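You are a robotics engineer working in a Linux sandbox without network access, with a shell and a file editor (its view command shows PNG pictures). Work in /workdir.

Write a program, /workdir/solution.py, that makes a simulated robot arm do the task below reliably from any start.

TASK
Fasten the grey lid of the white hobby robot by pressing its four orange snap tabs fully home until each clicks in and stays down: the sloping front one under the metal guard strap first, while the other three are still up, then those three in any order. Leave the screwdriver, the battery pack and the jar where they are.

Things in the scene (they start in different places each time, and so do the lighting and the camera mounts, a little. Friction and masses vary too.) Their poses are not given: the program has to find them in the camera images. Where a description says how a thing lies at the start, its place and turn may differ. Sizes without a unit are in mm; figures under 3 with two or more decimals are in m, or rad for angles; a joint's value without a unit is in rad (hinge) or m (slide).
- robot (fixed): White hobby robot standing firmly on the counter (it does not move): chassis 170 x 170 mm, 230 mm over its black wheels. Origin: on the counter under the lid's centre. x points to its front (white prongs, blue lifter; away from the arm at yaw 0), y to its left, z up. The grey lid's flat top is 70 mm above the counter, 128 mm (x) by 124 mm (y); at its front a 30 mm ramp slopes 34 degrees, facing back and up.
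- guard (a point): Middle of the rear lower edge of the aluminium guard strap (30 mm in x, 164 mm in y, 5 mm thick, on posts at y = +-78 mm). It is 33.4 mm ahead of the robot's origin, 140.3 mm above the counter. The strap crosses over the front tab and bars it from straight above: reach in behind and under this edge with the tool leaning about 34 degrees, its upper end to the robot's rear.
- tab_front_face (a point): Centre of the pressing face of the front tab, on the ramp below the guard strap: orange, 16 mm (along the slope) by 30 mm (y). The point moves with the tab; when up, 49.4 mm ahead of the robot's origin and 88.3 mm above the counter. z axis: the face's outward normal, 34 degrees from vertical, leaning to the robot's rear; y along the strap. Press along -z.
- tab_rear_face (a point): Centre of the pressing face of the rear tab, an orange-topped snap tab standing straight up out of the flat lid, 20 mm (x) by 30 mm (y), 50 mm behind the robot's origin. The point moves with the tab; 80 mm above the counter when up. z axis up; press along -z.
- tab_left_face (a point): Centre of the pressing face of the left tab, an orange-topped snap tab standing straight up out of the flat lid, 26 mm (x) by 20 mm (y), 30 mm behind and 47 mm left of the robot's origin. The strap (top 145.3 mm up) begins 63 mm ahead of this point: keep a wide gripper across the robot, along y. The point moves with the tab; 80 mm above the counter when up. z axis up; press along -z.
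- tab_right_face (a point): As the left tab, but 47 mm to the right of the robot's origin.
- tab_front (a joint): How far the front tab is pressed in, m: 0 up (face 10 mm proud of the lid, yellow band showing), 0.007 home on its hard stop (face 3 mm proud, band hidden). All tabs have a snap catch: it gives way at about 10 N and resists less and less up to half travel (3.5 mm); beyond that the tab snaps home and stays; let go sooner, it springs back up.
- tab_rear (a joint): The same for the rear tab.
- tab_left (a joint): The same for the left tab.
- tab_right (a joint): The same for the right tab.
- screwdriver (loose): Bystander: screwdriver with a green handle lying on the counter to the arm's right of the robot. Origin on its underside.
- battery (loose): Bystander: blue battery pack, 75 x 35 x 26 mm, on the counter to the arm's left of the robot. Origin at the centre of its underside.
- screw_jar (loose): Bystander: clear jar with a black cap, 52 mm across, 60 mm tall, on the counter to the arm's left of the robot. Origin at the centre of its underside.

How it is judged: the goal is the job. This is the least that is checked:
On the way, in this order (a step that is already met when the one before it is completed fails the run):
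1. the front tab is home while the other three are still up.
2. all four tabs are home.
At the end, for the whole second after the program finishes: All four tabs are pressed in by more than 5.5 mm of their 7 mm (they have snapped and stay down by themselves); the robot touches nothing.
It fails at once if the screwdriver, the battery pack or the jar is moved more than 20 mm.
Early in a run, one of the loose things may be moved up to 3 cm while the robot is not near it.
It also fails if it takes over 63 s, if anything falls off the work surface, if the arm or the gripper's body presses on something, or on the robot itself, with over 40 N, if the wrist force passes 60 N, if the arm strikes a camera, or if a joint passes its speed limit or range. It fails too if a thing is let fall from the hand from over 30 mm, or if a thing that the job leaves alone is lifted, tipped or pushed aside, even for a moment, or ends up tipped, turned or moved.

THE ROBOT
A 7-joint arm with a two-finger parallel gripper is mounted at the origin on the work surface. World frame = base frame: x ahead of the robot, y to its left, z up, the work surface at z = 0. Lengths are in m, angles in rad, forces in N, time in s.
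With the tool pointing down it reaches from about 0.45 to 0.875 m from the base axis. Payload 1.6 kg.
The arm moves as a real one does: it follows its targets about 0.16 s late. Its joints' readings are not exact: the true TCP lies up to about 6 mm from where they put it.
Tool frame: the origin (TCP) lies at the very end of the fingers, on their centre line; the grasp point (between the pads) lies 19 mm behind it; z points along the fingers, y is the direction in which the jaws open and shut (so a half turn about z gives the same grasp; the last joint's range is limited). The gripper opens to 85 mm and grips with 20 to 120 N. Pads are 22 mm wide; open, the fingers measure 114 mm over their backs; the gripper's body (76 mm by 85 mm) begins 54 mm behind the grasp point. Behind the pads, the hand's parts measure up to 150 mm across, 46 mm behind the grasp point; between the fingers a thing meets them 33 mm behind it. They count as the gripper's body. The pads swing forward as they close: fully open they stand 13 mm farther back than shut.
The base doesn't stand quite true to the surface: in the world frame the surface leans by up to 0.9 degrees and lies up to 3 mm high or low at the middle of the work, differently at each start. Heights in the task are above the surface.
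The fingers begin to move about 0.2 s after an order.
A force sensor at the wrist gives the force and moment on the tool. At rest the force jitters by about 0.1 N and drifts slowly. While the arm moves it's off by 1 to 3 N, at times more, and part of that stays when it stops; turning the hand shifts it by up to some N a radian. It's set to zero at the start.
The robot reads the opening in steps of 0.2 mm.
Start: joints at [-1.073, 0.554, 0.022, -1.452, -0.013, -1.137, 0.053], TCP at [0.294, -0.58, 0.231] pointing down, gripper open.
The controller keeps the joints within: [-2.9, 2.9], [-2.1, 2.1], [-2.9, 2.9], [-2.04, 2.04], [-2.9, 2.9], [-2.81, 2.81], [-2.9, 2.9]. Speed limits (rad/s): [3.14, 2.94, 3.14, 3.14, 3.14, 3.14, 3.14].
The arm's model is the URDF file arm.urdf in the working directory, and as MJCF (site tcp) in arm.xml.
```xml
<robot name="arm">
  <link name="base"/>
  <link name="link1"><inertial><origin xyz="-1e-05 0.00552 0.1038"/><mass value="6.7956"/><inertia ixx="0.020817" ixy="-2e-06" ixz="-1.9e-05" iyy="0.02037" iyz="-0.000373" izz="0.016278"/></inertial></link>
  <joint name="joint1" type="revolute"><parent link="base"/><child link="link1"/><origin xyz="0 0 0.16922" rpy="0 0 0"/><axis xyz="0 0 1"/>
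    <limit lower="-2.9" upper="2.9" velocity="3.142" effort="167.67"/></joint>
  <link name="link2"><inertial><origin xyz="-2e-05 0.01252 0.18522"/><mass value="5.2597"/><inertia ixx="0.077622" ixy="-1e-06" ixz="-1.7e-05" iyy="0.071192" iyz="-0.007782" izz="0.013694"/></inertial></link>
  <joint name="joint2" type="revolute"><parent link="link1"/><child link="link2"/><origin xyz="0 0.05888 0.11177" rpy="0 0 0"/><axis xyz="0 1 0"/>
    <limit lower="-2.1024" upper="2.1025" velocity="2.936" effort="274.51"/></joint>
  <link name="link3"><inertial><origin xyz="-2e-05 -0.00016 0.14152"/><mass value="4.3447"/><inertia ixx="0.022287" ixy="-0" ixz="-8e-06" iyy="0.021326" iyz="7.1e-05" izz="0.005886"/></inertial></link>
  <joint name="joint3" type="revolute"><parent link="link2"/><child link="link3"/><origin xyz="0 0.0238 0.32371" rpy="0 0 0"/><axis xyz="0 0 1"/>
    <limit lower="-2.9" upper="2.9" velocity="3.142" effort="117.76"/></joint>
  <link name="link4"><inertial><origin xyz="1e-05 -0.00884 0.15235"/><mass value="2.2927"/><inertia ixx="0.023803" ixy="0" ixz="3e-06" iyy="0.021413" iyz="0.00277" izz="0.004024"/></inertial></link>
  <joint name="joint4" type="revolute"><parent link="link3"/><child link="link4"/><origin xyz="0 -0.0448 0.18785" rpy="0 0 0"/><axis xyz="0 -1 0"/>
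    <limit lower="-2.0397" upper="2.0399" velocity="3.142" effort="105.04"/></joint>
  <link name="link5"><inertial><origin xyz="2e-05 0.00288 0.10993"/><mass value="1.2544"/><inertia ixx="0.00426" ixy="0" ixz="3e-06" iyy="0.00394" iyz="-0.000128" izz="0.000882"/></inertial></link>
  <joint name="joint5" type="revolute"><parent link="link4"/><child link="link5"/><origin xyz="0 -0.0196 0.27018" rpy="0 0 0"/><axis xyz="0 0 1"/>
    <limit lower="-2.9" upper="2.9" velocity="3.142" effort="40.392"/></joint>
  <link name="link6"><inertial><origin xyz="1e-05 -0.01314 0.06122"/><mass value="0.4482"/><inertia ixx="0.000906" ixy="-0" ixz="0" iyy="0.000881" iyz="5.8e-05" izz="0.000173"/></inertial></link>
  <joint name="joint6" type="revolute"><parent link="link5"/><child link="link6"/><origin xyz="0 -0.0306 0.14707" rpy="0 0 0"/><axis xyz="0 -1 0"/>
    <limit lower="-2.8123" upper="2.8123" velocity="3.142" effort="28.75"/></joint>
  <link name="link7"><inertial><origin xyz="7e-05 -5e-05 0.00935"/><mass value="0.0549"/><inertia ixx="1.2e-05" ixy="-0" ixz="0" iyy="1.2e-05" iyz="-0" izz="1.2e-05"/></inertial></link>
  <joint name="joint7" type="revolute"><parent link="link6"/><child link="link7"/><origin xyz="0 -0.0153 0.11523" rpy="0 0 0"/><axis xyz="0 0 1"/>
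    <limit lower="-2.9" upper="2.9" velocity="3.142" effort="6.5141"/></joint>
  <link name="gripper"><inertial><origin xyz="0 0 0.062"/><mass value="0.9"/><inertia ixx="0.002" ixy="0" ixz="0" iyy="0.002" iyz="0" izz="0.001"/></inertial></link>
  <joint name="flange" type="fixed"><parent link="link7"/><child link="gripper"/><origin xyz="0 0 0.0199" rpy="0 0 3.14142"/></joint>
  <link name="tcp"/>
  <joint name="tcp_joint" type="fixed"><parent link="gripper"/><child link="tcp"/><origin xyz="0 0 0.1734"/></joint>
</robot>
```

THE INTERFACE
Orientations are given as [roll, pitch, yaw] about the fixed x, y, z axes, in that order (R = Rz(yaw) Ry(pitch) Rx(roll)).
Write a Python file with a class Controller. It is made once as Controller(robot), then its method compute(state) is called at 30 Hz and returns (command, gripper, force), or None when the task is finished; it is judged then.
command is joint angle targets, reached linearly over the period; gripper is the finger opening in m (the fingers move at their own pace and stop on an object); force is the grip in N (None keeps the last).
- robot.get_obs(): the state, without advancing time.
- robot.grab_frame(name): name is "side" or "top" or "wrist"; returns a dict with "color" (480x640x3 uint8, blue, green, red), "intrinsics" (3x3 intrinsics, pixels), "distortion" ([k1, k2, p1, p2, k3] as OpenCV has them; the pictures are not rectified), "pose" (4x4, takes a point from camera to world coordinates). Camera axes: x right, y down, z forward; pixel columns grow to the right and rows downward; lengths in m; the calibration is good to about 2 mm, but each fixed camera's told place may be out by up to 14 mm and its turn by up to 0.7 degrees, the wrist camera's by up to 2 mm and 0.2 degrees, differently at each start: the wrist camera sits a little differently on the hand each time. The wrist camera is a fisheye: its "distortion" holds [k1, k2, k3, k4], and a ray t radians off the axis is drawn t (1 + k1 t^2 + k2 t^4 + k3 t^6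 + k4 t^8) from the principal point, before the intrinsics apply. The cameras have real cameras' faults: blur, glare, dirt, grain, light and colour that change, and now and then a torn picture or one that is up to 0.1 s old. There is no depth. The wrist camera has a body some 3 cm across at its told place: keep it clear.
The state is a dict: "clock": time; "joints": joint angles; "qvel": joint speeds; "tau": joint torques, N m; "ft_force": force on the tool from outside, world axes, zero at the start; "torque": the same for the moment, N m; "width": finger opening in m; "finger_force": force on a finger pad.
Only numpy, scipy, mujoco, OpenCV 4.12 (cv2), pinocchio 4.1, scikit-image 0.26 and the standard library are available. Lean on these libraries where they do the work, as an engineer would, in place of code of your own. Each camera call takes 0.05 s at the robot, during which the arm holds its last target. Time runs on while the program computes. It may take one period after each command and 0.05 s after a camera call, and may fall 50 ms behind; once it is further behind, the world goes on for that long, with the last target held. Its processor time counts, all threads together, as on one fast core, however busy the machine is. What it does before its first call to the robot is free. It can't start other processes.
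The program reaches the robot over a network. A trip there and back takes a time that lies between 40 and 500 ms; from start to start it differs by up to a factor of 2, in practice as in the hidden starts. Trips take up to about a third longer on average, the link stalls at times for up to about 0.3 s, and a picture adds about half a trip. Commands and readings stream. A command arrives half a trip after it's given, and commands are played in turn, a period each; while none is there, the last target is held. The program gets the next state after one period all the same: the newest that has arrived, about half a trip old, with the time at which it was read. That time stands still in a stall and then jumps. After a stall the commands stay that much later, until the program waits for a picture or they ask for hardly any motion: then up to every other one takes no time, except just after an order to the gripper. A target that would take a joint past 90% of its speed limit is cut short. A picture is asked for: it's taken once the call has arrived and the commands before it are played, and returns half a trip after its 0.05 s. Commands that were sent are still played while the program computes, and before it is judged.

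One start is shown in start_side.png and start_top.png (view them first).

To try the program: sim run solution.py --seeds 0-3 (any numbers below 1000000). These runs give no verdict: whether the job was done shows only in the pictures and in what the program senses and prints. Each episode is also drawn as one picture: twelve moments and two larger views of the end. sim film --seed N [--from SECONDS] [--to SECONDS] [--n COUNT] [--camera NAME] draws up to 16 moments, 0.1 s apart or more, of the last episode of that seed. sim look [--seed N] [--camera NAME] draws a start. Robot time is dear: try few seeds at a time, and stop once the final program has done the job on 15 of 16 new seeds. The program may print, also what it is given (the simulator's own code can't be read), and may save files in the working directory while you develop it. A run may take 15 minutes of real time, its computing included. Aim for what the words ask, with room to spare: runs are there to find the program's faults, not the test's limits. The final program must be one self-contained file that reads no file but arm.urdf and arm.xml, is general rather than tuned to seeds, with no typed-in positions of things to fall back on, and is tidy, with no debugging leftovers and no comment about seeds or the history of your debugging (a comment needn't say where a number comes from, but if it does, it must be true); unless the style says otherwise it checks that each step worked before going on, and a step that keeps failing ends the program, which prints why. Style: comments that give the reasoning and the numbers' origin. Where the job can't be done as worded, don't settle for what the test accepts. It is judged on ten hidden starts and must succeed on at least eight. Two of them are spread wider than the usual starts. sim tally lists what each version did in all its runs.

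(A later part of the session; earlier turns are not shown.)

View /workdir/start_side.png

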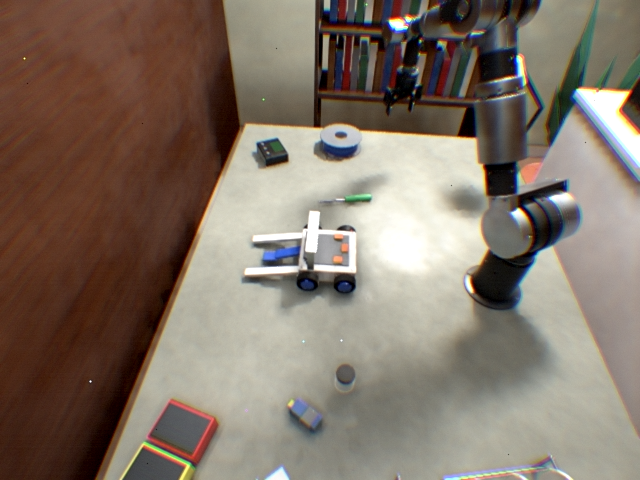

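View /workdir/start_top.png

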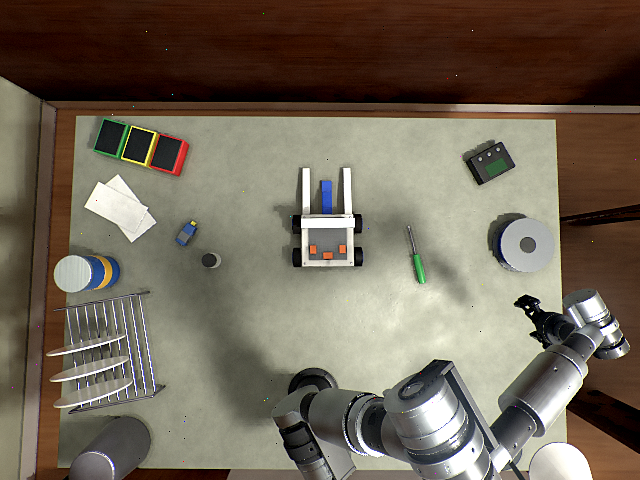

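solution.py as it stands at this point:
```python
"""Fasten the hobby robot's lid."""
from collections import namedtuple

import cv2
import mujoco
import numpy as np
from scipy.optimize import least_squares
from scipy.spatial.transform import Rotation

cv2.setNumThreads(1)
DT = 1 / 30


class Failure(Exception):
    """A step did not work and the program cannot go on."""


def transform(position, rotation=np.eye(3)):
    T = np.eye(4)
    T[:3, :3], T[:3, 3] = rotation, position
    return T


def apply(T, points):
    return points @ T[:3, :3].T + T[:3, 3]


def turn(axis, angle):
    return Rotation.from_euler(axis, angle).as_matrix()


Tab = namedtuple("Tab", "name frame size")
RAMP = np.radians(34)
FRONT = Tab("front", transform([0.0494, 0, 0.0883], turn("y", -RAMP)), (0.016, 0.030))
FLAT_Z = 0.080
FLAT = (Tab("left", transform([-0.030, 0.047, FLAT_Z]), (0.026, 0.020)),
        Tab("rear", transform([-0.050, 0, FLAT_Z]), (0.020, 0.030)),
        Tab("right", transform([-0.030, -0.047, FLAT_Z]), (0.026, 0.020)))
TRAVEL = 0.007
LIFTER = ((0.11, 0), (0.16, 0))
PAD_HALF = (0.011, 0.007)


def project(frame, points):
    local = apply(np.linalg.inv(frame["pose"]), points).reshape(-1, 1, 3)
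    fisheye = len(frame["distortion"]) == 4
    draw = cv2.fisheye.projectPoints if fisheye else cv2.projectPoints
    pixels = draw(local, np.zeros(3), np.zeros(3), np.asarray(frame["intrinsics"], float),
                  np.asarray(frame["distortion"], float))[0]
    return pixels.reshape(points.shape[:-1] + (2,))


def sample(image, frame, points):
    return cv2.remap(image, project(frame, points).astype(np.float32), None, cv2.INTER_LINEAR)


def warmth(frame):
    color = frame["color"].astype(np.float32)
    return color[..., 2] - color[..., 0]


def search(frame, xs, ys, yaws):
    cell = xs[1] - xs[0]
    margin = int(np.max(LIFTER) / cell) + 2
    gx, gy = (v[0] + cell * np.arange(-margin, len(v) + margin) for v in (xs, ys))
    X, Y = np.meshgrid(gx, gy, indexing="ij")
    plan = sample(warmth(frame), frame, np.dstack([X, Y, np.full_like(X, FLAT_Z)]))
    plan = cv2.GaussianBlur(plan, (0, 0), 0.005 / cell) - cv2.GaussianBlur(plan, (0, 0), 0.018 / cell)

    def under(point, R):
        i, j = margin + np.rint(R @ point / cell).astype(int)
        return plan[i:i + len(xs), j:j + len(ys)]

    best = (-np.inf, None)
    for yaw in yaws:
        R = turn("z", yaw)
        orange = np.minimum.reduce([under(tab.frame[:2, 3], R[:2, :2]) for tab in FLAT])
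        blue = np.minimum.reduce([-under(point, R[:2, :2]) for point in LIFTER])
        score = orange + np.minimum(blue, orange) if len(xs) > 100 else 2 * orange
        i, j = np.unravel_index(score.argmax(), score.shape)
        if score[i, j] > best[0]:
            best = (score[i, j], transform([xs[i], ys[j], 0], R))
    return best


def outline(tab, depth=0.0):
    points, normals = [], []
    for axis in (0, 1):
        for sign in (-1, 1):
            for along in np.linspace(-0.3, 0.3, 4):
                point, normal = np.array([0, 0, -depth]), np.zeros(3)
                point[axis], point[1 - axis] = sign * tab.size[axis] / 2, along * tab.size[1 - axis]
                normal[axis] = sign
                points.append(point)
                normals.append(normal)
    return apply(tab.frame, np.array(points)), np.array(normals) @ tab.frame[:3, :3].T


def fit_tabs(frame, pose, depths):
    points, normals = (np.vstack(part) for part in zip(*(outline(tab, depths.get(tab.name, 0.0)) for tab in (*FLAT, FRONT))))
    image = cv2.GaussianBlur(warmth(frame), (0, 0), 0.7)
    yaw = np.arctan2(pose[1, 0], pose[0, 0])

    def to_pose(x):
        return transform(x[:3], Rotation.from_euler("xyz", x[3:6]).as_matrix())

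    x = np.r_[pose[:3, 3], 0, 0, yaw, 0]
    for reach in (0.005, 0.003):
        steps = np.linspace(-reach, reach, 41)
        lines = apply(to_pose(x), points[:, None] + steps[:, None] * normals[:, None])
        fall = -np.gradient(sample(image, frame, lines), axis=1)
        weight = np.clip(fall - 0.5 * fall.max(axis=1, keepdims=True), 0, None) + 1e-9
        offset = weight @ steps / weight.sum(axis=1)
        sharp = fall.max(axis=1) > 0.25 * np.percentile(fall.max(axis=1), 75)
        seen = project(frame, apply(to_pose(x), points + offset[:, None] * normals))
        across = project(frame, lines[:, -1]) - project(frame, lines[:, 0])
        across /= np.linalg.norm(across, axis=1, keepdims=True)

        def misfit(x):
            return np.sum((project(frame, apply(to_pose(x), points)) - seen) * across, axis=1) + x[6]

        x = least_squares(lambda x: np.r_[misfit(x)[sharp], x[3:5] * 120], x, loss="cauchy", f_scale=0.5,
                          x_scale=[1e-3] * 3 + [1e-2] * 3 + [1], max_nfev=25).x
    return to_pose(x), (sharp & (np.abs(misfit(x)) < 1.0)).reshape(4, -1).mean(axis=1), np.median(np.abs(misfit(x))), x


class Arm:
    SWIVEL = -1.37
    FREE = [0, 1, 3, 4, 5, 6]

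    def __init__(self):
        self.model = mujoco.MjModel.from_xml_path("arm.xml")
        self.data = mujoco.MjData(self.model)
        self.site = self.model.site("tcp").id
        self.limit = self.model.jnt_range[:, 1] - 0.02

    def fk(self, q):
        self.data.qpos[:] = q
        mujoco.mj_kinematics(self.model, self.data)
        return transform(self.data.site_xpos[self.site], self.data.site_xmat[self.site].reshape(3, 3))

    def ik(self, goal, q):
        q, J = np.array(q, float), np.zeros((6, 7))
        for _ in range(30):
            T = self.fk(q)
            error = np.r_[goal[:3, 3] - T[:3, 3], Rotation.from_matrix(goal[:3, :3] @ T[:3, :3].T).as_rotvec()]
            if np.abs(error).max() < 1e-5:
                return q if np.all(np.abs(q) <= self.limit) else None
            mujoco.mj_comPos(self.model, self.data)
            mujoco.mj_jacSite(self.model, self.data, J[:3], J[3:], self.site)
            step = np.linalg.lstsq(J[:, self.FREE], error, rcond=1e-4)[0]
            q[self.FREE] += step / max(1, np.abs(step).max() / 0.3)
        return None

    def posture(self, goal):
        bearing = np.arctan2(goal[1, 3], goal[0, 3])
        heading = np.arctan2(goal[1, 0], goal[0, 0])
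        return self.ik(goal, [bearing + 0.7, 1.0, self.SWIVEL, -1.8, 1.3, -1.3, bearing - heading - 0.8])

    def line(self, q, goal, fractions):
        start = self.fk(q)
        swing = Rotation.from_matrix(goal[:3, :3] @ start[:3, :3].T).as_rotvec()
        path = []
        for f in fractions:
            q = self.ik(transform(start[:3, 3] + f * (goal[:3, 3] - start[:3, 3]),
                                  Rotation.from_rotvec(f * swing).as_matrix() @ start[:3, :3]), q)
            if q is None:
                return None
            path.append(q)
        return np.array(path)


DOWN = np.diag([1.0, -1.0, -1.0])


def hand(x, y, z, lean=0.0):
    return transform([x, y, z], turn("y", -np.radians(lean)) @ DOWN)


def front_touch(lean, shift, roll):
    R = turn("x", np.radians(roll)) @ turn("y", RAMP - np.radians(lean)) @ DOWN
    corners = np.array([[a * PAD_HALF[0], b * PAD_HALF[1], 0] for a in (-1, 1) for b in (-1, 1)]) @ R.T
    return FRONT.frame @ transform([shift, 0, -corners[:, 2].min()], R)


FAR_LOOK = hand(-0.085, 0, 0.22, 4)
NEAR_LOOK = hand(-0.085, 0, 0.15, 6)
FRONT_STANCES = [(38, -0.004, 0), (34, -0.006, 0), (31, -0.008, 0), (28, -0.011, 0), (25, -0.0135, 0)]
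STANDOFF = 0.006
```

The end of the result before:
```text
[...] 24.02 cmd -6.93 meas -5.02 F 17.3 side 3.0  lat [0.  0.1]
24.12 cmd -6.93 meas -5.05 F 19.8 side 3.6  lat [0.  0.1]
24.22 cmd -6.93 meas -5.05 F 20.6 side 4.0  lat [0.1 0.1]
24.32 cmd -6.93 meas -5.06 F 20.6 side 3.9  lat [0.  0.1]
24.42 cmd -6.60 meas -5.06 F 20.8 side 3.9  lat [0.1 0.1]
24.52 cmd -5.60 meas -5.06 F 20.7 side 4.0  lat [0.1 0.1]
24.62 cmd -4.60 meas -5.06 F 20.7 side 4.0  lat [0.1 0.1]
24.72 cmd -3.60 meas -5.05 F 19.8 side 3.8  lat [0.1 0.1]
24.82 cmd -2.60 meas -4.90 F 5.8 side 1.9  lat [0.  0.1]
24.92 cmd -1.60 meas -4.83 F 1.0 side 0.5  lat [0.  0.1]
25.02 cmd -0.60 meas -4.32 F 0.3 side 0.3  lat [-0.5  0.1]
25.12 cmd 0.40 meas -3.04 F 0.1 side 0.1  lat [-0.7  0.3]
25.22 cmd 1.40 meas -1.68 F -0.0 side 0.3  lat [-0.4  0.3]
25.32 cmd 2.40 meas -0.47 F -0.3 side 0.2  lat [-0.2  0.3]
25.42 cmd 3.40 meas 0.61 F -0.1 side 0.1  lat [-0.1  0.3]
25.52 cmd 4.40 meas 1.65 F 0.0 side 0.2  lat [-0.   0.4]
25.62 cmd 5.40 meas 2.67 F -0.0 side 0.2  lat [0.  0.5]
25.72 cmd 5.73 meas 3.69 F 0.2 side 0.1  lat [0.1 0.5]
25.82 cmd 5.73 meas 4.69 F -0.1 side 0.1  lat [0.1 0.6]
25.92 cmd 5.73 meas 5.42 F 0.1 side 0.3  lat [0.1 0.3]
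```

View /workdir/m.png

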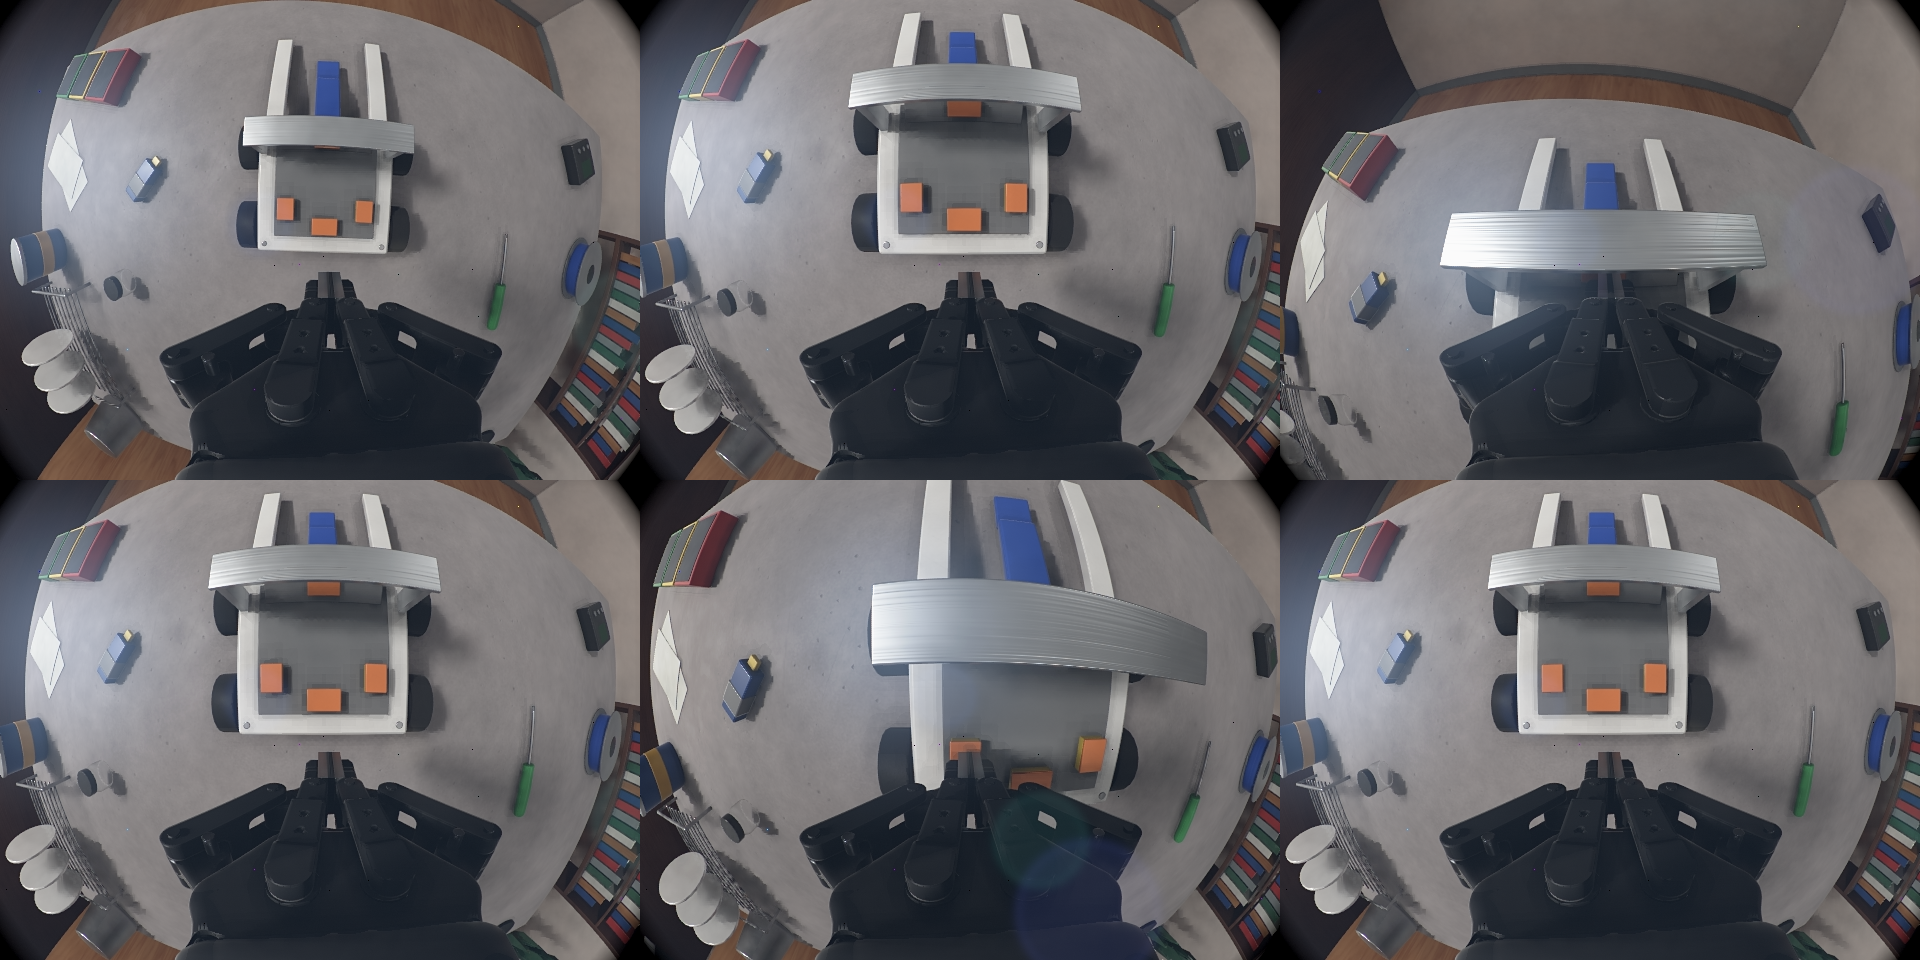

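```bash
cd /workdir; cat > dev/t4.py <<'E'
import sys,time;sys.path.insert(0,'.')
from solution import *
import pickle
np.set_printoptions(precision=2,suppress=True,linewidth=150)
A=Arm();D1=pickle.load(open('dev/p1.pkl','rb'));D2=pickle.load(open('dev/p2.pkl','rb'));F0=pickle.load(open('dev/f0.pkl','rb'))['wrist']
F0['color']=cv2.imread('dev/closed.png');F0['q']=[-1.0728,0.5537,0.0225,-1.4515,-0.0129,-1.1366,0.0528]
ims=[]
for f in [F0,D1['w0'],D1['w1'],D2['far'],D2['near0']]:
    T=A.fk(f['q']);print((np.linalg.inv(T)@f['pose'])[:3,3]*1e3,f['intrinsics'][:2].ravel())
    ys=np.arange(-.02,.02,.0001);zs=np.arange(.015,-.045,-.0001)
    Z,Y=np.meshgrid(zs,ys,indexing='ij')
    I=sample(f['color'],f,apply(T,np.dstack([0*Z+.011,Y,Z])));I=(255*(I/255.)**.6).astype('u1');I[150]=255;I[:,200]=255;ims.append(I)
cv2.imwrite('m.png',np.hstack(ims))
f=D2['front'];print(project(f,apply(D2['P'],np.array([[.0334,0,.1403],[.0334,0,.1453],[.0634,0,.1453]]))));print(f['color'][200:280,316:330].mean((1,2)).round())
E
python dev/t4.py
```

View /workdir/m.png

```text
[  65.58   -3.86 -142.57] [247.03   0.   319.04   0.   247.13 241.43]
[  65.65   -3.78 -142.68] [247.03   0.   319.04   0.   247.13 241.43]
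[  65.61   -4.08 -142.57] [247.03   0.   319.04   0.   247.13 241.43]
[  65.58   -3.8  -142.58] [247.03   0.   319.04   0.   247.13 241.43]
[  65.59   -3.9  -142.58] [247.03   0.   319.04   0.   247.13 241.43]
[[327.76 277.12]
 [328.17 274.09]
 [327.21 211.01]]
[ 95.  95.  95.  95.  95.  95.  95.  94.  90.  99. 123. 121. 127. 129. 124. 128. 124. 130. 128. 131. 130. 127. 129. 131. 129. 127. 130. 128. 132.
 130. 128. 129. 131. 132. 130. 136. 132. 133. 137. 136. 130. 134. 138. 137. 135. 136. 139. 134. 127. 137. 140. 136. 131. 137. 138. 139. 128. 137.
 138. 135. 137. 138. 134. 140. 131. 131. 135. 132. 134. 139.  87.  69.  71.  66.  61.  61.  62.  61.  61.  61.]
```

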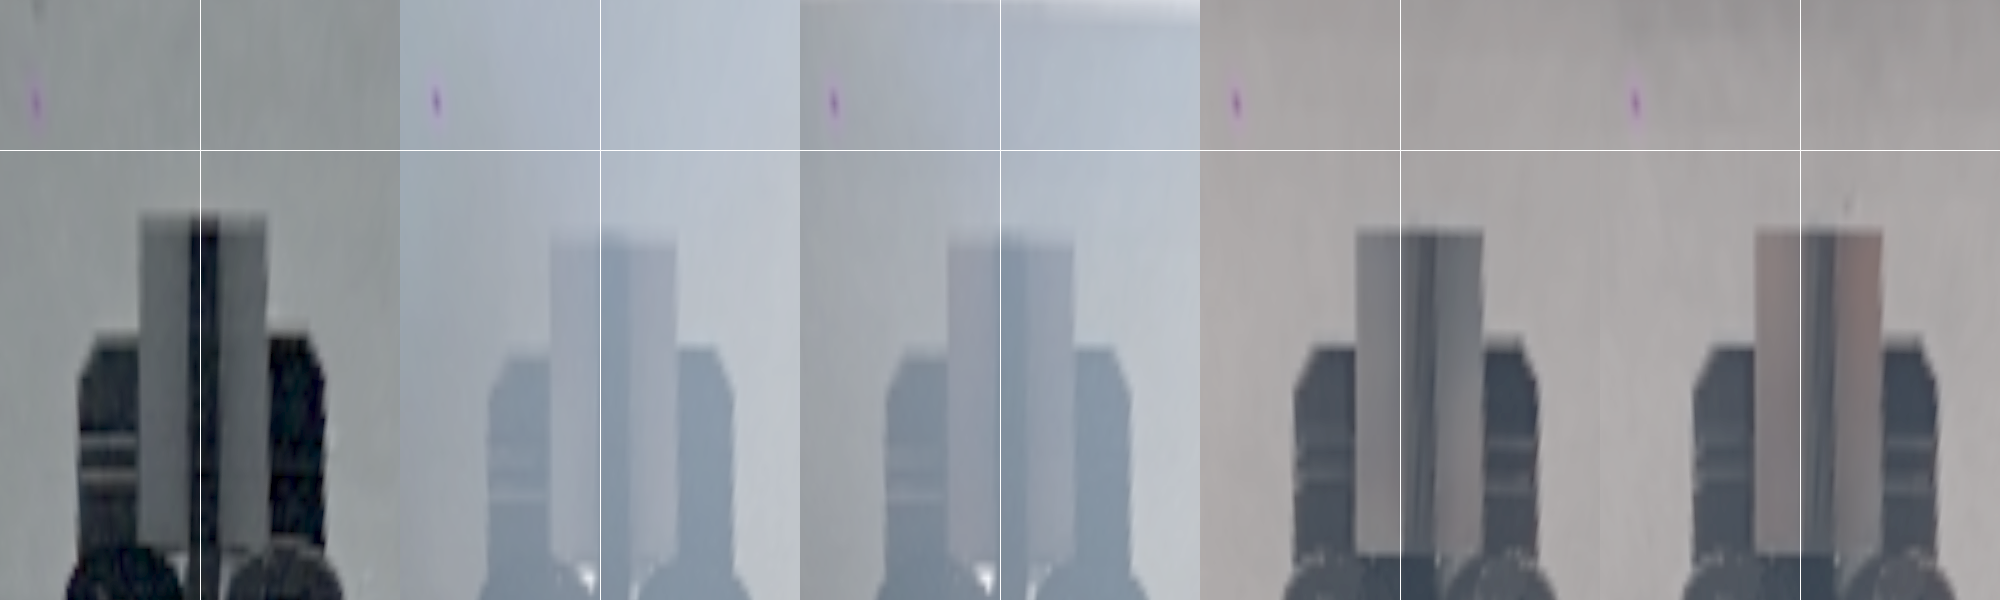

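```bash
cd /workdir; cat > solution.py <<'E'
"""Fasten the hobby robot's lid by pressing its four snap tabs home with the shut fingers.

1. The top camera gives the hobby robot's pose to a couple of centimetres.
2. The wrist camera refines it from the outlines of the orange tabs. Measuring from the
   hand, close to the work, cancels most of the arm's own 6 mm of error.
3. The front tab is pressed with the hand leaning in under the guard strap, then the rest.
4. Every press is confirmed by the force sensor: the catch resists and gives way, and the
   tab does not push back when the finger leaves. Otherwise it is looked at and tried again.

Lengths are in m, forces in N. "The robot's frame" is the hobby robot's, as in the task.
"""
from collections import namedtuple

import cv2
import mujoco
import numpy as np
from scipy.optimize import least_squares
from scipy.spatial.transform import Rotation

cv2.setNumThreads(1)  # the processor time of all threads is charged
RATE = 30
ATTEMPTS = 3


class Failure(Exception):
    """The job cannot go on; the message says why."""


def transform(position, rotation=np.eye(3)):
    T = np.eye(4)
    T[:3, :3], T[:3, 3] = rotation, position
    return T


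def apply(T, points):
    return points @ T[:3, :3].T + T[:3, 3]


def turn(axis, degrees):
    return Rotation.from_euler(axis, degrees, degrees=True).as_matrix()


def heading(T):
    """Direction of a frame's x axis in plan, in radians."""
    return np.arctan2(T[1, 0], T[0, 0])


# ------------------------------------------------------------------ the hobby robot

# From the task: each face's frame when up (z is its outward normal) and its size in x and y.
Tab = namedtuple("Tab", "name frame size")
RAMP = 34
FLAT_Z = 0.080
TRAVEL = 0.007
FRONT = Tab("front", transform([0.0494, 0, 0.0883], turn("y", -RAMP)), (0.016, 0.030))
FLAT = (Tab("rear", transform([-0.050, 0, FLAT_Z]), (0.020, 0.030)),
        Tab("left", transform([-0.030, 0.047, FLAT_Z]), (0.026, 0.020)),
        Tab("right", transform([-0.030, -0.047, FLAT_Z]), (0.026, 0.020)))
TABS = (FRONT, *FLAT)
# Two points on the blue lifter, which a top picture shows from about x = 85 to 180 mm.
LIFTER = ((0.11, 0), (0.16, 0))


# ------------------------------------------------------------------ hand poses (robot's frame)

# Fingers down, jaws along y (the wide way across the robot), wrist camera to the front.
DOWN = np.diag([1.0, -1.0, -1.0])
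# Half size of the shut fingertips: the pads are 22 mm wide and, in wrist pictures, 13 mm across.
TIP_HALF = (0.011, 0.0065)

# A stance is how the hand meets a tab: its lean from vertical (degrees, upper end to the
# rear), the tip's shift along the face's x, and a sideways roll (degrees).
#
# The strap's edge lies 15.8 mm up-slope of the front tab's axis, where the finger linkage
# is about 16 mm in half width (measured in a side-on picture). So the tip is shifted down
# the slope, and with 4 degrees of extra lean the strap is cleared by about 7 mm.
# The elbow's limit keeps the wrist 0.4 m from the base, which forbids that lean when the
# robot stands nearer than 0.55 m. The later stances trade lean for shift and then add roll,
# reaching in to about 0.45 m. They keep 3 to 6 mm to the strap and the tip's front edge on
# the tab. A roll over 20 degrees would bring the knuckles to the strap's posts.
FRONT_STANCES = [(38, -0.004, 0), (34, -0.006, 0), (31, -0.008, 0), (28, -0.011, 0),
                 (28, -0.011, 12), (28, -0.011, -12), (25, -0.0135, 0),
                 (25, -0.0135, 12), (25, -0.0135, -12), (25, -0.0135, 20), (25, -0.0135, -20),
                 (22, -0.015, 20), (22, -0.015, -20)]
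# Upright if possible; a slight forward lean moves the wrist out of the unreachable core.
FLAT_STANCES = [(0, 0, 0), (-4, -0.002, 0), (-8, -0.004, 0)]

# Places for the wrist camera. From the near one it sees the front tab under the strap and the
# rear tab over the fingertips; the far one leaves room for the top camera's error.
FAR_VIEW = (-0.035, 0, 0.37)
NEAR_VIEW = (-0.035, 0, 0.30)
VIEW_LEANS = (6, 0, -6, -12, -18)  # the first is closest to the front press; the rest reach nearer robots
CAMERA_ON_HAND = np.array([0.066, 0, -0.143])  # its told place in the tool frame, rounded


def view_pose(camera, lean):
    R = turn("y", -lean) @ DOWN
    return transform(camera - R @ CAMERA_ON_HAND, R)


def touch_pose(tab, lean, shift, roll):
    """The hand's pose when the lowest part of its tip is level with the raised tab's face."""
    R = turn("x", roll) @ tab.frame[:3, :3].T @ turn("y", -lean) @ DOWN
    # Only the part of the tip that lies over the tab can touch it.
    reach = np.clip([-TIP_HALF[0], TIP_HALF[0]], -tab.size[0] / 2 - shift, tab.size[0] / 2 - shift)
    lowest = min((R @ [x, side * TIP_HALF[1], 0])[2] for x in reach for side in (-1, 1))
    return tab.frame @ transform([shift, 0, -lowest], R)


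# ------------------------------------------------------------------ vision

def project(frame, points):
    """Pixels at which world points (any array shape ending in 3) appear."""
    local = apply(np.linalg.inv(frame["pose"]), points).reshape(-1, 1, 3)
    fisheye = len(frame["distortion"]) == 4
    draw = cv2.fisheye.projectPoints if fisheye else cv2.projectPoints
    pixels = draw(local, np.zeros(3), np.zeros(3), np.asarray(frame["intrinsics"], float),
                  np.asarray(frame["distortion"], float))[0]
    return pixels.reshape(points.shape[:-1] + (2,))


def sample(image, frame, points):
    return cv2.remap(image, project(frame, points).astype(np.float32), None, cv2.INTER_LINEAR)


def warmth(frame):
    """Red minus blue: high on the tabs even when glare turns them pink or yellow, low on the lifter."""
    color = frame["color"].astype(np.float32)
    return color[..., 2] - color[..., 0]


def edge_position(steps, profiles):
    """Where along `steps` each profile falls fastest (to a fraction of a step), and how fast."""
    fall = -np.gradient(profiles, axis=-1)
    peak = fall.max(axis=-1, keepdims=True)
    weight = np.clip(fall - peak / 2, 0, None) + 1e-9
    return weight @ steps / weight.sum(axis=-1), peak[..., 0]


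def search(frame, xs, ys, yaws, use_lifter):
    """Try every given place and yaw (degrees) for the robot; return the best pose and its contrast.

    The score is the weakest of the three flat tabs' contrasts, so no single orange thing wins.
    """
    cell = xs[1] - xs[0]
    margin = int(np.max(LIFTER) / cell) + 2
    X, Y = np.meshgrid(*(v[0] + cell * np.arange(-margin, len(v) + margin) for v in (xs, ys)), indexing="ij")
    plan = sample(warmth(frame), frame, np.dstack([X, Y, np.full_like(X, FLAT_Z)]))
    # Centre minus surround at a tab's size, which also removes the light's colour cast.
    plan = cv2.GaussianBlur(plan, (0, 0), 0.005 / cell) - cv2.GaussianBlur(plan, (0, 0), 0.018 / cell)

    def under(point, R):
        i, j = margin + np.rint(R[:2, :2] @ point / cell).astype(int)
        return plan[i:i + len(xs), j:j + len(ys)]

    pose, best = None, -np.inf
    for yaw in yaws:
        R = turn("z", yaw)
        score = np.minimum.reduce([under(tab.frame[:2, 3], R) for tab in FLAT])
        if use_lifter:  # capped, so that blue alone cannot win either
            score = (score + np.minimum.reduce([score] + [-under(point, R) for point in LIFTER])) / 2
        i, j = np.unravel_index(score.argmax(), score.shape)
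        if score[i, j] > best:
            pose, best = transform([xs[i], ys[j], 0], R), score[i, j]
    return pose, best


def outline(tab, depth):
    """Points along the four edges of a tab's face, pressed in by `depth`, and their outward normals."""
    points, normals = [], []
    for axis in (0, 1):
        for sign in (-1, 1):
            for along in np.linspace(-0.3, 0.3, 4):
                point, normal = np.array([0, 0, -depth]), np.zeros(3)
                point[axis], point[1 - axis] = sign * tab.size[axis] / 2, along * tab.size[1 - axis]
                normal[axis] = sign
                points.append(point)
                normals.append(normal)
    return apply(tab.frame, np.array(points)), np.array(normals) @ tab.frame[:3, :3].T


def fit_tabs(frame, guess, home):
    """Fit the robot's pose to the tabs' edges in a wrist picture; None if they do not match.

    `home` names the tabs already pressed. The unknowns are the position, the three angles
    and the pixels by which blur and bloom swell the faces.
    """
    # The guess may be out by the top camera's 14 mm and 0.7 degrees (15 mm) plus the arm's 6 mm.
    near = np.arange(-0.044, 0.045, 0.002)
    start, _ = search(frame, guess[0, 3] + near, guess[1, 3] + near,
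                      np.degrees(heading(guess)) + np.arange(-10, 11, 2), use_lifter=False)
    outlines = [outline(tab, TRAVEL if tab.name in home else 0.0) for tab in TABS]
    points, normals = (np.vstack(part) for part in zip(*outlines))
    image = cv2.GaussianBlur(warmth(frame), (0, 0), 0.7)

    def pose(x):
        return transform(x[:3], Rotation.from_euler("xyz", x[3:6]).as_matrix())

    x = np.r_[start[:3, 3], 0, 0, heading(start), 0]
    for reach in (0.006, 0.004, 0.003):
        steps = np.linspace(-reach, reach, 41)
        lines = apply(pose(x), points[:, None] + steps[:, None] * normals[:, None])
        offset, strength = edge_position(steps, sample(image, frame, lines))
        visible = strength > 0.25 * np.percentile(strength, 75)  # the strap may hide the front tab
        seen = project(frame, apply(pose(x), points + offset[:, None] * normals))
        across = project(frame, lines[:, -1]) - project(frame, lines[:, 0])
        across /= np.linalg.norm(across, axis=1, keepdims=True)

        def misfit(x):
            return np.sum((project(frame, apply(pose(x), points)) - seen) * across, axis=1) + x[6]

        # One view says little about tilt, which is under 0.9 degrees: half a degree costs a pixel.
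        x = least_squares(lambda x: np.r_[misfit(x)[visible], 2 * np.degrees(x[3:5])], x, loss="cauchy",
                          f_scale=0.5, x_scale=[1e-3] * 3 + [1e-2] * 3 + [1], max_nfev=25).x
    matched = (visible & (np.abs(misfit(x)) < 1.0)).reshape(len(TABS), -1).mean(axis=1)
    # Three well matched tabs fix the pose. The height can be out by 3 mm (surface),
    # 3 mm (its lean) and 6 mm (arm), plus the fit's own error.
    return pose(x) if np.sum(matched > 0.6) >= 3 and abs(x[2]) < 0.018 else None


def fingertip_offset(frame):
    """How far along tool x the shut fingertips appear from where the camera's told mount puts them.

    That is the direction in which the strap leaves little room. The darkest streak across
    the tips is the pads' rubber, which shows against any background.
    """
    # The pads' corners are rounded (about 4 mm radius in a side-on picture), which from the
    # camera's 21 degrees off the tool axis hides 1.2 mm of their half width.
    edge = TIP_HALF[0] - 0.0012
    steps = np.linspace(0.005, -0.005, 51)
    Y, X = np.meshgrid(np.linspace(-0.005, 0.005, 21), edge + steps, indexing="ij")
    grey = cv2.GaussianBlur(frame["color"].astype(np.float32).mean(axis=2), (0, 0), 0.7)
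    profile = sample(grey, frame, apply(frame["hand"], np.dstack([X, Y, 0 * X]))).min(axis=0)
    return edge_position(steps, profile)[0]


# ------------------------------------------------------------------ kinematics

class Arm:
    # Joint 3 stays fixed, which leaves six joints for the six freedoms of the hand. This value
    # lays the elbow out to the left, where a numerical search found that the leaning hand gets
    # closest to the base; it also keeps joint 6 away from the wrist's singularity at 0.
    SWIVEL = -1.37
    FREE = [0, 1, 3, 4, 5, 6]

    def __init__(self):
        self.model = mujoco.MjModel.from_xml_path("arm.xml")
        self.data = mujoco.MjData(self.model)
        self.site = self.model.site("tcp").id
        self.limit = self.model.jnt_range[:, 1] - 0.015  # room for reading error and overshoot

    def fk(self, q):
        self.data.qpos[:] = q
        mujoco.mj_kinematics(self.model, self.data)
        return transform(self.data.site_xpos[self.site], self.data.site_xmat[self.site].reshape(3, 3))

    def ik(self, goal, q):
        """Joint angles near q that put the hand at `goal`, or None if out of reach."""
        q, J = np.array(q, float), np.zeros((6, 7))
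        for _ in range(30):
            T = self.fk(q)
            error = np.r_[goal[:3, 3] - T[:3, 3], Rotation.from_matrix(goal[:3, :3] @ T[:3, :3].T).as_rotvec()]
            if np.abs(error).max() < 1e-5:
                return q if np.all(np.abs(q) <= self.limit) else None
            mujoco.mj_comPos(self.model, self.data)
            mujoco.mj_jacSite(self.model, self.data, J[:3], J[3:], self.site)
            step = np.linalg.lstsq(J[:, self.FREE], error, rcond=1e-4)[0]
            q[self.FREE] += step / max(1, np.abs(step).max() / 0.3)
        return None

    def swing(self, q, goal):
        """A joint-space path from q into the working posture with the hand at `goal`, or None."""
        bearing = np.arctan2(goal[1, 3], goal[0, 3])
        typical = [bearing + 0.7, 1.0, self.SWIVEL, -1.8, 1.0, -1.3, bearing - heading(goal) - 0.8]
        end = self.ik(goal, typical)
        return None if end is None else np.array([q, end])

    def line(self, q, goal):
        """A joint path that takes the hand straight from q to `goal`, or None."""
        start = self.fk(q)
        spin = Rotation.from_matrix(goal[:3, :3] @ start[:3, :3].T).as_rotvec()
        path = [q]
        for f in np.linspace(0, 1, 21)[1:]:
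            path.append(self.ik(transform((1 - f) * start[:3, 3] + f * goal[:3, 3],
                                          Rotation.from_rotvec(f * spin).as_matrix() @ start[:3, :3]), path[-1]))
            if path[-1] is None:
                return None
        return np.array(path)


def along(path, fraction):
    knots = np.linspace(0, 1, len(path))
    return np.array([np.interp(fraction, knots, joint) for joint in path.T])


# ------------------------------------------------------------------ pressing

STANDOFF = 0.007  # a stroke starts this far above the face; looking finds its level to about 3 mm
OVERRUN = 0.005  # and may go this far beyond where home is expected
HOVER = 0.025  # height over the flat tabs for moving between them
PRESS_SPEED, LEAVE_SPEED = 0.006, 0.015
# The arm yields about 1 mm per 12 N (measured on a tab's hard stop). Never commanding more
# than LEAD past the last position read caps the force near 30 N however late the readings are.
LEAD = 0.0025
TOUCH = 3.0  # at stroke speeds the sensor's error stays under 1 N
CATCH = 6.0  # a catch gives way at about 10 N, so its peak surely passes this
BLOCKED = 18.0  # and surely not this


class Stroke:
    """What the force sensor has told of one press. Heights are along the tab's normal."""

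    def __init__(self):
        self.top = None  # height of the first touch
        self.depth = 0.0  # farthest travel since then
        self.resisted = self.clicked = self.on_stop = self.pushed_back = False
        self.obstacle = None  # the force, if it grew too large

    def going_in(self, height, push, force):
        if np.linalg.norm(force) > BLOCKED:
            self.obstacle = force
        if push > TOUCH and not self.resisted and self.top is None:
            self.top = height
        if self.top is not None:
            self.depth = max(self.depth, self.top - height)
            self.on_stop = self.clicked and push > TOUCH + 1 and self.depth > TRAVEL / 2
            self.clicked |= self.resisted and push < TOUCH - 1
            self.resisted |= push > CATCH
            if not self.resisted and push < TOUCH - 1:  # a blip, not a touch
                self.top, self.depth = None, 0.0

    def coming_out(self, height, push):
        # A tab that has not latched follows the finger and pushes hardest over its top 3 mm.
        if self.clicked and height > self.top - 0.003 and push > TOUCH + 1:
            self.pushed_back = True

    def fault(self):
        """Why the tab cannot be taken as home, or None if it is."""
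        if self.top is None and self.obstacle is None:
            return "nothing was touched"
        if not self.clicked or self.depth < TRAVEL / 2 + 0.001:
            return f"the finger was stopped after {1000 * self.depth:.1f} mm"
        return "the tab sprang back" if self.pushed_back else None


class Controller:
    """The job is a generator that yields one joint target per period."""

    def __init__(self, robot):
        self.robot = robot
        self.arm = Arm()
        self.state = self.target = None
        self.pose = None  # of the hobby robot, as the shut fingertips must take it to be
        self.home = set()
        self.job = self.fasten_lid()

    def compute(self, state):
        self.state = state
        if self.target is None:
            self.target = np.array(state["joints"], float)
        try:
            self.target = next(self.job)
        except StopIteration:
            return None
        except Failure as reason:
            print(f"Stopped: {reason}.")
            return None
        return self.target, 0.0, 100.0  # fingers firmly shut: they are the pressing tool

    def fasten_lid(self):
        yield from self.find_robot()
        yield from self.look(FAR_VIEW, self.arm.swing)
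        yield from self.look(NEAR_VIEW, self.arm.line)
        for tab in TABS:
            yield from self.fasten(tab)
        yield from self.settle()
        print("All four tabs are home.")

    # ---- motion

    def follow(self, path):
        """Run along a joint path with a minimum-jerk timing, which peaks at 1.9 times its mean speed."""
        hand_travel = np.linalg.norm(self.arm.fk(path[-1])[:3, 3] - self.arm.fk(path[0])[:3, 3])
        joint_travel = np.abs(np.diff(path, axis=0)).max() * (len(path) - 1)
        # Joints stay under half their speed limit; short moves, which are near things, take longer per mm.
        seconds = max(0.5, joint_travel / 0.7, 3.5 * np.sqrt(hand_travel))
        for t in np.linspace(0, 1, int(seconds * RATE) + 1)[1:]:
            yield along(path, 10 * t**3 - 15 * t**4 + 6 * t**5)

    def settle(self):
        """Hold until the readings show the arm at its target (it rests up to 2 mrad off) and still."""
        still = 0
        for _ in range(3 * RATE):
            yield self.target
            there = np.abs(self.state["joints"] - self.target).max() < 0.005
            still = still + 1 if there and np.abs(self.state["qvel"]).max() < 0.02 else 0
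            if still == 5:  # also outlasts the 0.1 s by which a picture may be old
                return
        raise Failure("the arm did not come to rest at its target")

    # ---- finding the robot

    def find_robot(self):
        """Search the top picture over the arm's reach in front of it, at any yaw it could work with."""
        previous = None
        for _ in range(3 * ATTEMPTS):
            pose, contrast = search(self.robot.grab_frame("top"), np.arange(0.3, 0.9, 0.003),
                                    np.arange(-0.5, 0.5, 0.003), np.arange(-90, 91, 2), use_lifter=True)
            # The robot scores 50 grey levels or more, clutter about 10. A torn picture would
            # misplace it, so two pictures have to agree.
            if contrast > 20:
                if previous is not None and np.linalg.norm(pose[:3, 3] - previous[:3, 3]) < 0.01:
                    self.pose = pose
                    return
                previous = pose
            yield self.target
        raise Failure("the top camera does not show the hobby robot")

    def look(self, camera, planner):
        """Bring the wrist camera to a place over the robot and measure the robot's pose from there."""
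        # Glare or dirt on the lens stays over the same tab unless the view changes.
        for aside in (0, 0.02, -0.02):
            paths = (planner(self.target, self.pose @ view_pose(np.add(camera, [0, aside, 0]), lean))
                     for lean in VIEW_LEANS)
            path = next((path for path in paths if path is not None), None)
            if path is None:
                raise Failure("the hobby robot is out of the arm's reach")
            yield from self.follow(path)
            yield from self.settle()
            if (yield from self.measure()):
                return
        raise Failure("the wrist camera cannot make out the tabs")

    def measure(self):
        """Take pictures until two agree within 1 mm on the front tab and the fingertips."""
        results = []
        for _ in range(4):
            frame = dict(self.robot.grab_frame("wrist"))
            frame["hand"] = self.arm.fk(self.robot.get_obs()["joints"])
            pose = fit_tabs(frame, self.pose, self.home)
            yield self.target
            if pose is None:
                continue
            # If the fingertips appear displaced, so does everything else. The told mount is
            # good to 2 mm and 0.2 degrees, so anything far beyond that is a misreading.
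            offset = np.clip(fingertip_offset(frame), -0.003, 0.003)
            pose = transform(-offset * frame["hand"][:3, 0]) @ pose
            if any(np.linalg.norm(((pose - other) @ FRONT.frame)[:3, 3]) < 0.001 for other in results):
                self.pose = pose
                return True
            results.append(pose)
        return False

    # ---- pressing

    def fasten(self, tab):
        nudge = np.zeros(3)
        for _ in range(ATTEMPTS):
            normal = (self.pose @ tab.frame)[:3, 2]
            way_in, plunge, way_out = self.plan_press(tab, normal, nudge)
            for path in way_in:
                yield from self.follow(path)
            yield from self.settle()
            stroke = yield from self.press(plunge, normal)
            yield from self.follow(way_out)
            fault = stroke.fault()
            if fault is None:
                print(f"The {tab.name} tab clicked home; the finger followed it {1000 * stroke.depth:.1f} mm.")
                self.home.add(tab.name)
                return
            print(f"The {tab.name} tab is not home: {fault}.")
            if stroke.obstacle is not None:
                # The strap pushes the hand down the slope, the lid pushes it up: give way to either.
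                slope = (self.pose @ tab.frame)[:3, 0]
                nudge = nudge + 0.002 * np.clip(stroke.obstacle @ slope / 5, -1, 1) * slope
            yield from self.look(NEAR_VIEW, self.arm.line)
        raise Failure(f"the {tab.name} tab did not go home in {ATTEMPTS} presses")

    def plan_press(self, tab, normal, nudge):
        """Joint paths in, through the stroke and out again, for the first stance within reach."""
        for stance in FRONT_STANCES if tab is FRONT else FLAT_STANCES:
            touch = transform(nudge) @ self.pose @ touch_pose(tab, *stance)
            start, end, hover = (transform(h * normal) @ touch for h in (STANDOFF, -TRAVEL - OVERRUN, HOVER))
            if tab is FRONT:
                # Between the view and the tab the hand tilts as it moves, about a nearly still
                # wrist, so it is closest to the strap at the tab. It leaves the way it came.
                goals, leave = [start], self.arm.fk(self.target)
            else:
                goals, leave = [hover, start], hover
            q, way_in = self.target, []
            for goal in goals:
                way_in.append(self.arm.line(q, goal))
                if way_in[-1] is None:
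                    break
                q = way_in[-1][-1]
            else:
                plunge, way_out = self.arm.line(q, end), self.arm.line(q, leave)
                if plunge is not None and way_out is not None:
                    return way_in, plunge, way_out
        raise Failure(f"the {tab.name} tab is out of the arm's reach")

    def press(self, plunge, normal):
        """Advance along `plunge` until the tab is on its hard stop, come back, and return the Stroke."""
        # The sensor's zero shifts with every move, so it is taken afresh at rest.
        forces = []
        for _ in range(6):
            yield self.target
            forces.append(self.state["ft_force"])
        zero = np.mean(forces, axis=0)
        origin = self.arm.fk(self.state["joints"])[:3, 3]
        length = STANDOFF + TRAVEL + OVERRUN

        def feel():
            force = self.state["ft_force"] - zero
            return (self.arm.fk(self.state["joints"])[:3, 3] - origin) @ normal, force @ normal, force

        stroke, command, waited = Stroke(), 0.0, 0
        # A second without advancing, at the end of the path or against something, ends the stroke.
        while waited < RATE:
            height, push, force = feel()
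            stroke.going_in(height, push, force)
            if stroke.on_stop or stroke.obstacle is not None:
                break
            floor = max(-length, height - LEAD)
            if stroke.clicked:  # home is TRAVEL below the first touch; 1 mm more seats it with about 12 N
                floor = max(floor, stroke.top - TRAVEL - 0.001)
            step = np.clip(command - floor, 0, PRESS_SPEED / RATE)
            waited = waited + 1 if step < 0.1 * PRESS_SPEED / RATE else 0
            command -= step
            yield along(plunge, -command / length)

        # Withdraw, and keep feeling until the late readings show the finger clear of the tab.
        for _ in range(4 * RATE):
            command = min(0.0, command + LEAVE_SPEED / RATE)
            yield along(plunge, -command / length)
            height, push, _ = feel()
            stroke.coming_out(height, push)
            if command == 0 and height > -0.003:
                return stroke
        raise Failure("the finger did not come back from the tab")
E
cat > dev/wrap.py <<'E'
# dev wrapper: solution + logging
import sys
s=open('solution.py').read()
extra='''
import pickle,os,time
np.set_printoptions(precision=4,suppress=True,linewidth=150)
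_C=Controller;_fit=fit_tabs;_fo=fingertip_offset;_tp=touch_pose;_se=search
LOG={'frames':[],'st':[]}
def search(f,xs,*a,**k):
    r=_se(f,xs,*a,**k)
    if len(xs)>100: print(' top',r[0][:2,3],round(np.degrees(heading(r[0]))),round(float(r[1])))
    return r
def fit_tabs(f,g,h):
    p=_fit(f,g,h);LOG['frames'].append((f,g,set(h)))
    print(' fit',None if p is None else (p[:3,3],round(float(np.hypot(*p[:2,3])),3),round(float(np.degrees(heading(p))),2)),'tip %.2f'%(1e3*_fo(f)));return p
def touch_pose(t,*a):
    LOG['stance']=a;return _tp(t,*a)
class Controller(_C):
    def compute(s,st):
        r=super().compute(st);LOG['st'].append((dict(st),s.target))
        if r is None:
            n='dev/log_%d.pkl'%len([f for f in os.listdir('dev') if f.startswith('log_')]);print(n);pickle.dump(LOG,open(n,'wb'))
        return r
    def press(s,pl,n):
        if not s.home:
            LOG['front']=(s.robot.grab_frame('wrist'),s.pose,s.arm.fk(s.robot.get_obs()['joints']))
        i=len(LOG['st']);k=yield from super().press(pl,n)
        F=np.array([a['ft_force'] for a,b in LOG['st'][i:]]);F-=F[:6].mean(0);R=s.pose[:3,:3];u=np.cross(R[:,1],n)
        j=np.argmax(F@n)
        print(' t%.1f'%s.state['clock'],LOG['stance'],'touch err',None if k.top is None else round(1e3*(k.top+STANDOFF),1),'stop',k.on_stop,'peak(u,y,n)',np.round([F[j]@u,F[j]@R[:,1],F[j]@n],1))
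        return k
'''
open('devrun.py','w').write(s+extra+(open(sys.argv[1]).read() if len(sys.argv)>1 else ''))
E
cat > dev/t5.py <<'E'
import sys;sys.path.insert(0,'.')
import solution as S
from solution import *
c=Controller(None);A=c.arm;q0=np.array([-1.073,0.554,0.022,-1.452,-0.013,-1.137,0.053])
_t=S.touch_pose;last={}
def tp(t,*a): last[t.name]=a;return _t(t,*a)
S.touch_pose=tp
for R in [.43,.44,.45,.46,.47,.48,.49,.5,.52,.55,.65,.75]:
 for b in [0] if R not in (.5,.65) else [-25,0,25]:
  row=[]
  for yaw in [-65,-30,-15,-7,0,7,15,30,65]:
    c.pose=transform([0,0,0],turn('z',b))@transform([R,0,0],turn('z',yaw));c.target=q0
    try:
        for cam,pl in [(FAR_VIEW,A.swing),(NEAR_VIEW,A.line)]:
            p=next(p for p in (pl(c.target,c.pose@view_pose(np.array(cam),l)) for l in VIEW_LEANS) if p is not None);c.target=p[-1]
            if cam is FAR_VIEW: zmin=min(A.fk(along(p,f))[2,3] for f in np.linspace(0,1,20))
        for t in TABS:
            a,b_,o=c.plan_press(t,(c.pose@t.frame)[:3,2],np.zeros(3));c.target=o[-1]
        row.append('%d/%d,%d z%.2f'%(last['front'][0],last['front'][2],last['rear'][0],zmin))
    except (Failure,StopIteration) as e: row.append('X'+str(e)[4:9])
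  print(R,b,' | '.join(row))
E
python dev/t5.py
```

```text
0.43 0 28/0,0 z0.16 | 25/-20,-4 z0.18 | Xfront | Xfront | Xfront | Xfront | 22/20,-4 z0.19 | 25/12,-4 z0.18 | Xleft 
0.44 0 38/0,0 z0.16 | 25/-12,0 z0.17 | 25/-20,0 z0.18 | Xfront | Xfront | 22/20,-4 z0.18 | 25/20,0 z0.18 | 28/12,0 z0.18 | 38/0,0 z0.17
0.45 0 38/0,0 z0.16 | 28/-12,0 z0.17 | 25/-20,0 z0.17 | 22/-20,0 z0.18 | Xfront | 22/20,0 z0.18 | 25/20,0 z0.18 | 28/12,0 z0.17 | 38/0,0 z0.16
0.46 0 38/0,0 z0.16 | 28/-12,0 z0.17 | 25/-12,0 z0.17 | 25/-20,0 z0.17 | 22/20,0 z0.17 | 25/20,0 z0.17 | 25/12,0 z0.17 | 28/12,0 z0.17 | 38/0,0 z0.16
0.47 0 38/0,0 z0.16 | 28/-12,0 z0.17 | 28/-12,0 z0.17 | 25/-20,0 z0.17 | 22/20,0 z0.17 | 25/20,0 z0.17 | 28/12,0 z0.17 | 28/12,0 z0.17 | 38/0,0 z0.16
0.48 0 38/0,0 z0.16 | 28/-12,0 z0.16 | 28/-12,0 z0.17 | 25/-12,0 z0.17 | 25/-12,0 z0.17 | 25/12,0 z0.17 | 28/12,0 z0.17 | 28/12,0 z0.17 | 38/0,0 z0.16
0.49 0 38/0,0 z0.16 | 28/0,0 z0.16 | 28/-12,0 z0.17 | 28/-12,0 z0.17 | 25/0,0 z0.17 | 28/12,0 z0.17 | 28/12,0 z0.17 | 28/0,0 z0.17 | 38/0,0 z0.16
0.5 -25 38/0,0 z0.16 | 31/0,0 z0.16 | 28/0,0 z0.16 | 28/0,0 z0.16 | 28/12,0 z0.17 | 28/12,0 z0.17 | 28/0,0 z0.17 | 31/0,0 z0.16 | 38/0,0 z0.16
0.5 0 38/0,0 z0.16 | 31/0,0 z0.16 | 28/0,0 z0.16 | 28/0,0 z0.16 | 28/12,0 z0.17 | 28/12,0 z0.17 | 28/0,0 z0.17 | 31/0,0 z0.16 | 38/0,0 z0.16
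0.5 25 38/0,0 z0.16 | 31/0,0 z0.16 | 28/0,0 z0.16 | 28/0,0 z0.16 | 28/12,0 z0.17 | 28/12,0 z0.17 | 28/0,0 z0.17 | 31/0,0 z0.16 | 38/0,0 z0.16
0.52 0 38/0,0 z0.15 | 38/0,0 z0.16 | 31/0,0 z0.16 | 31/0,0 z0.16 | 31/0,0 z0.16 | 31/0,0 z0.16 | 31/0,0 z0.16 | 38/0,0 z0.16 | 38/0,0 z0.16
0.55 0 38/0,0 z0.15 | 38/0,0 z0.16 | 38/0,0 z0.16 | 38/0,0 z0.16 | 38/0,0 z0.16 | 38/0,0 z0.16 | 38/0,0 z0.16 | 38/0,0 z0.16 | 38/0,0 z0.16
0.65 -25 38/0,0 z0.16 | 38/0,0 z0.15 | 38/0,0 z0.15 | 38/0,0 z0.15 | 38/0,0 z0.15 | 38/0,0 z0.16 | 38/0,0 z0.16 | 38/0,0 z0.16 | 38/0,0 z0.16
0.65 0 38/0,0 z0.16 | 38/0,0 z0.15 | 38/0,0 z0.15 | 38/0,0 z0.15 | 38/0,0 z0.15 | 38/0,0 z0.16 | 38/0,0 z0.16 | 38/0,0 z0.16 | 38/0,0 z0.16
0.65 25 38/0,0 z0.16 | 38/0,0 z0.15 | 38/0,0 z0.15 | 38/0,0 z0.15 | 38/0,0 z0.15 | 38/0,0 z0.16 | 38/0,0 z0.16 | 38/0,0 z0.16 | 38/0,0 z0.16
0.75 0 38/0,0 z0.17 | 38/0,0 z0.16 | 38/0,0 z0.16 | 38/0,0 z0.16 | 38/0,0 z0.16 | 38/0,0 z0.16 | 38/0,0 z0.16 | 38/0,0 z0.17 | 38/0,0 z0.18
```

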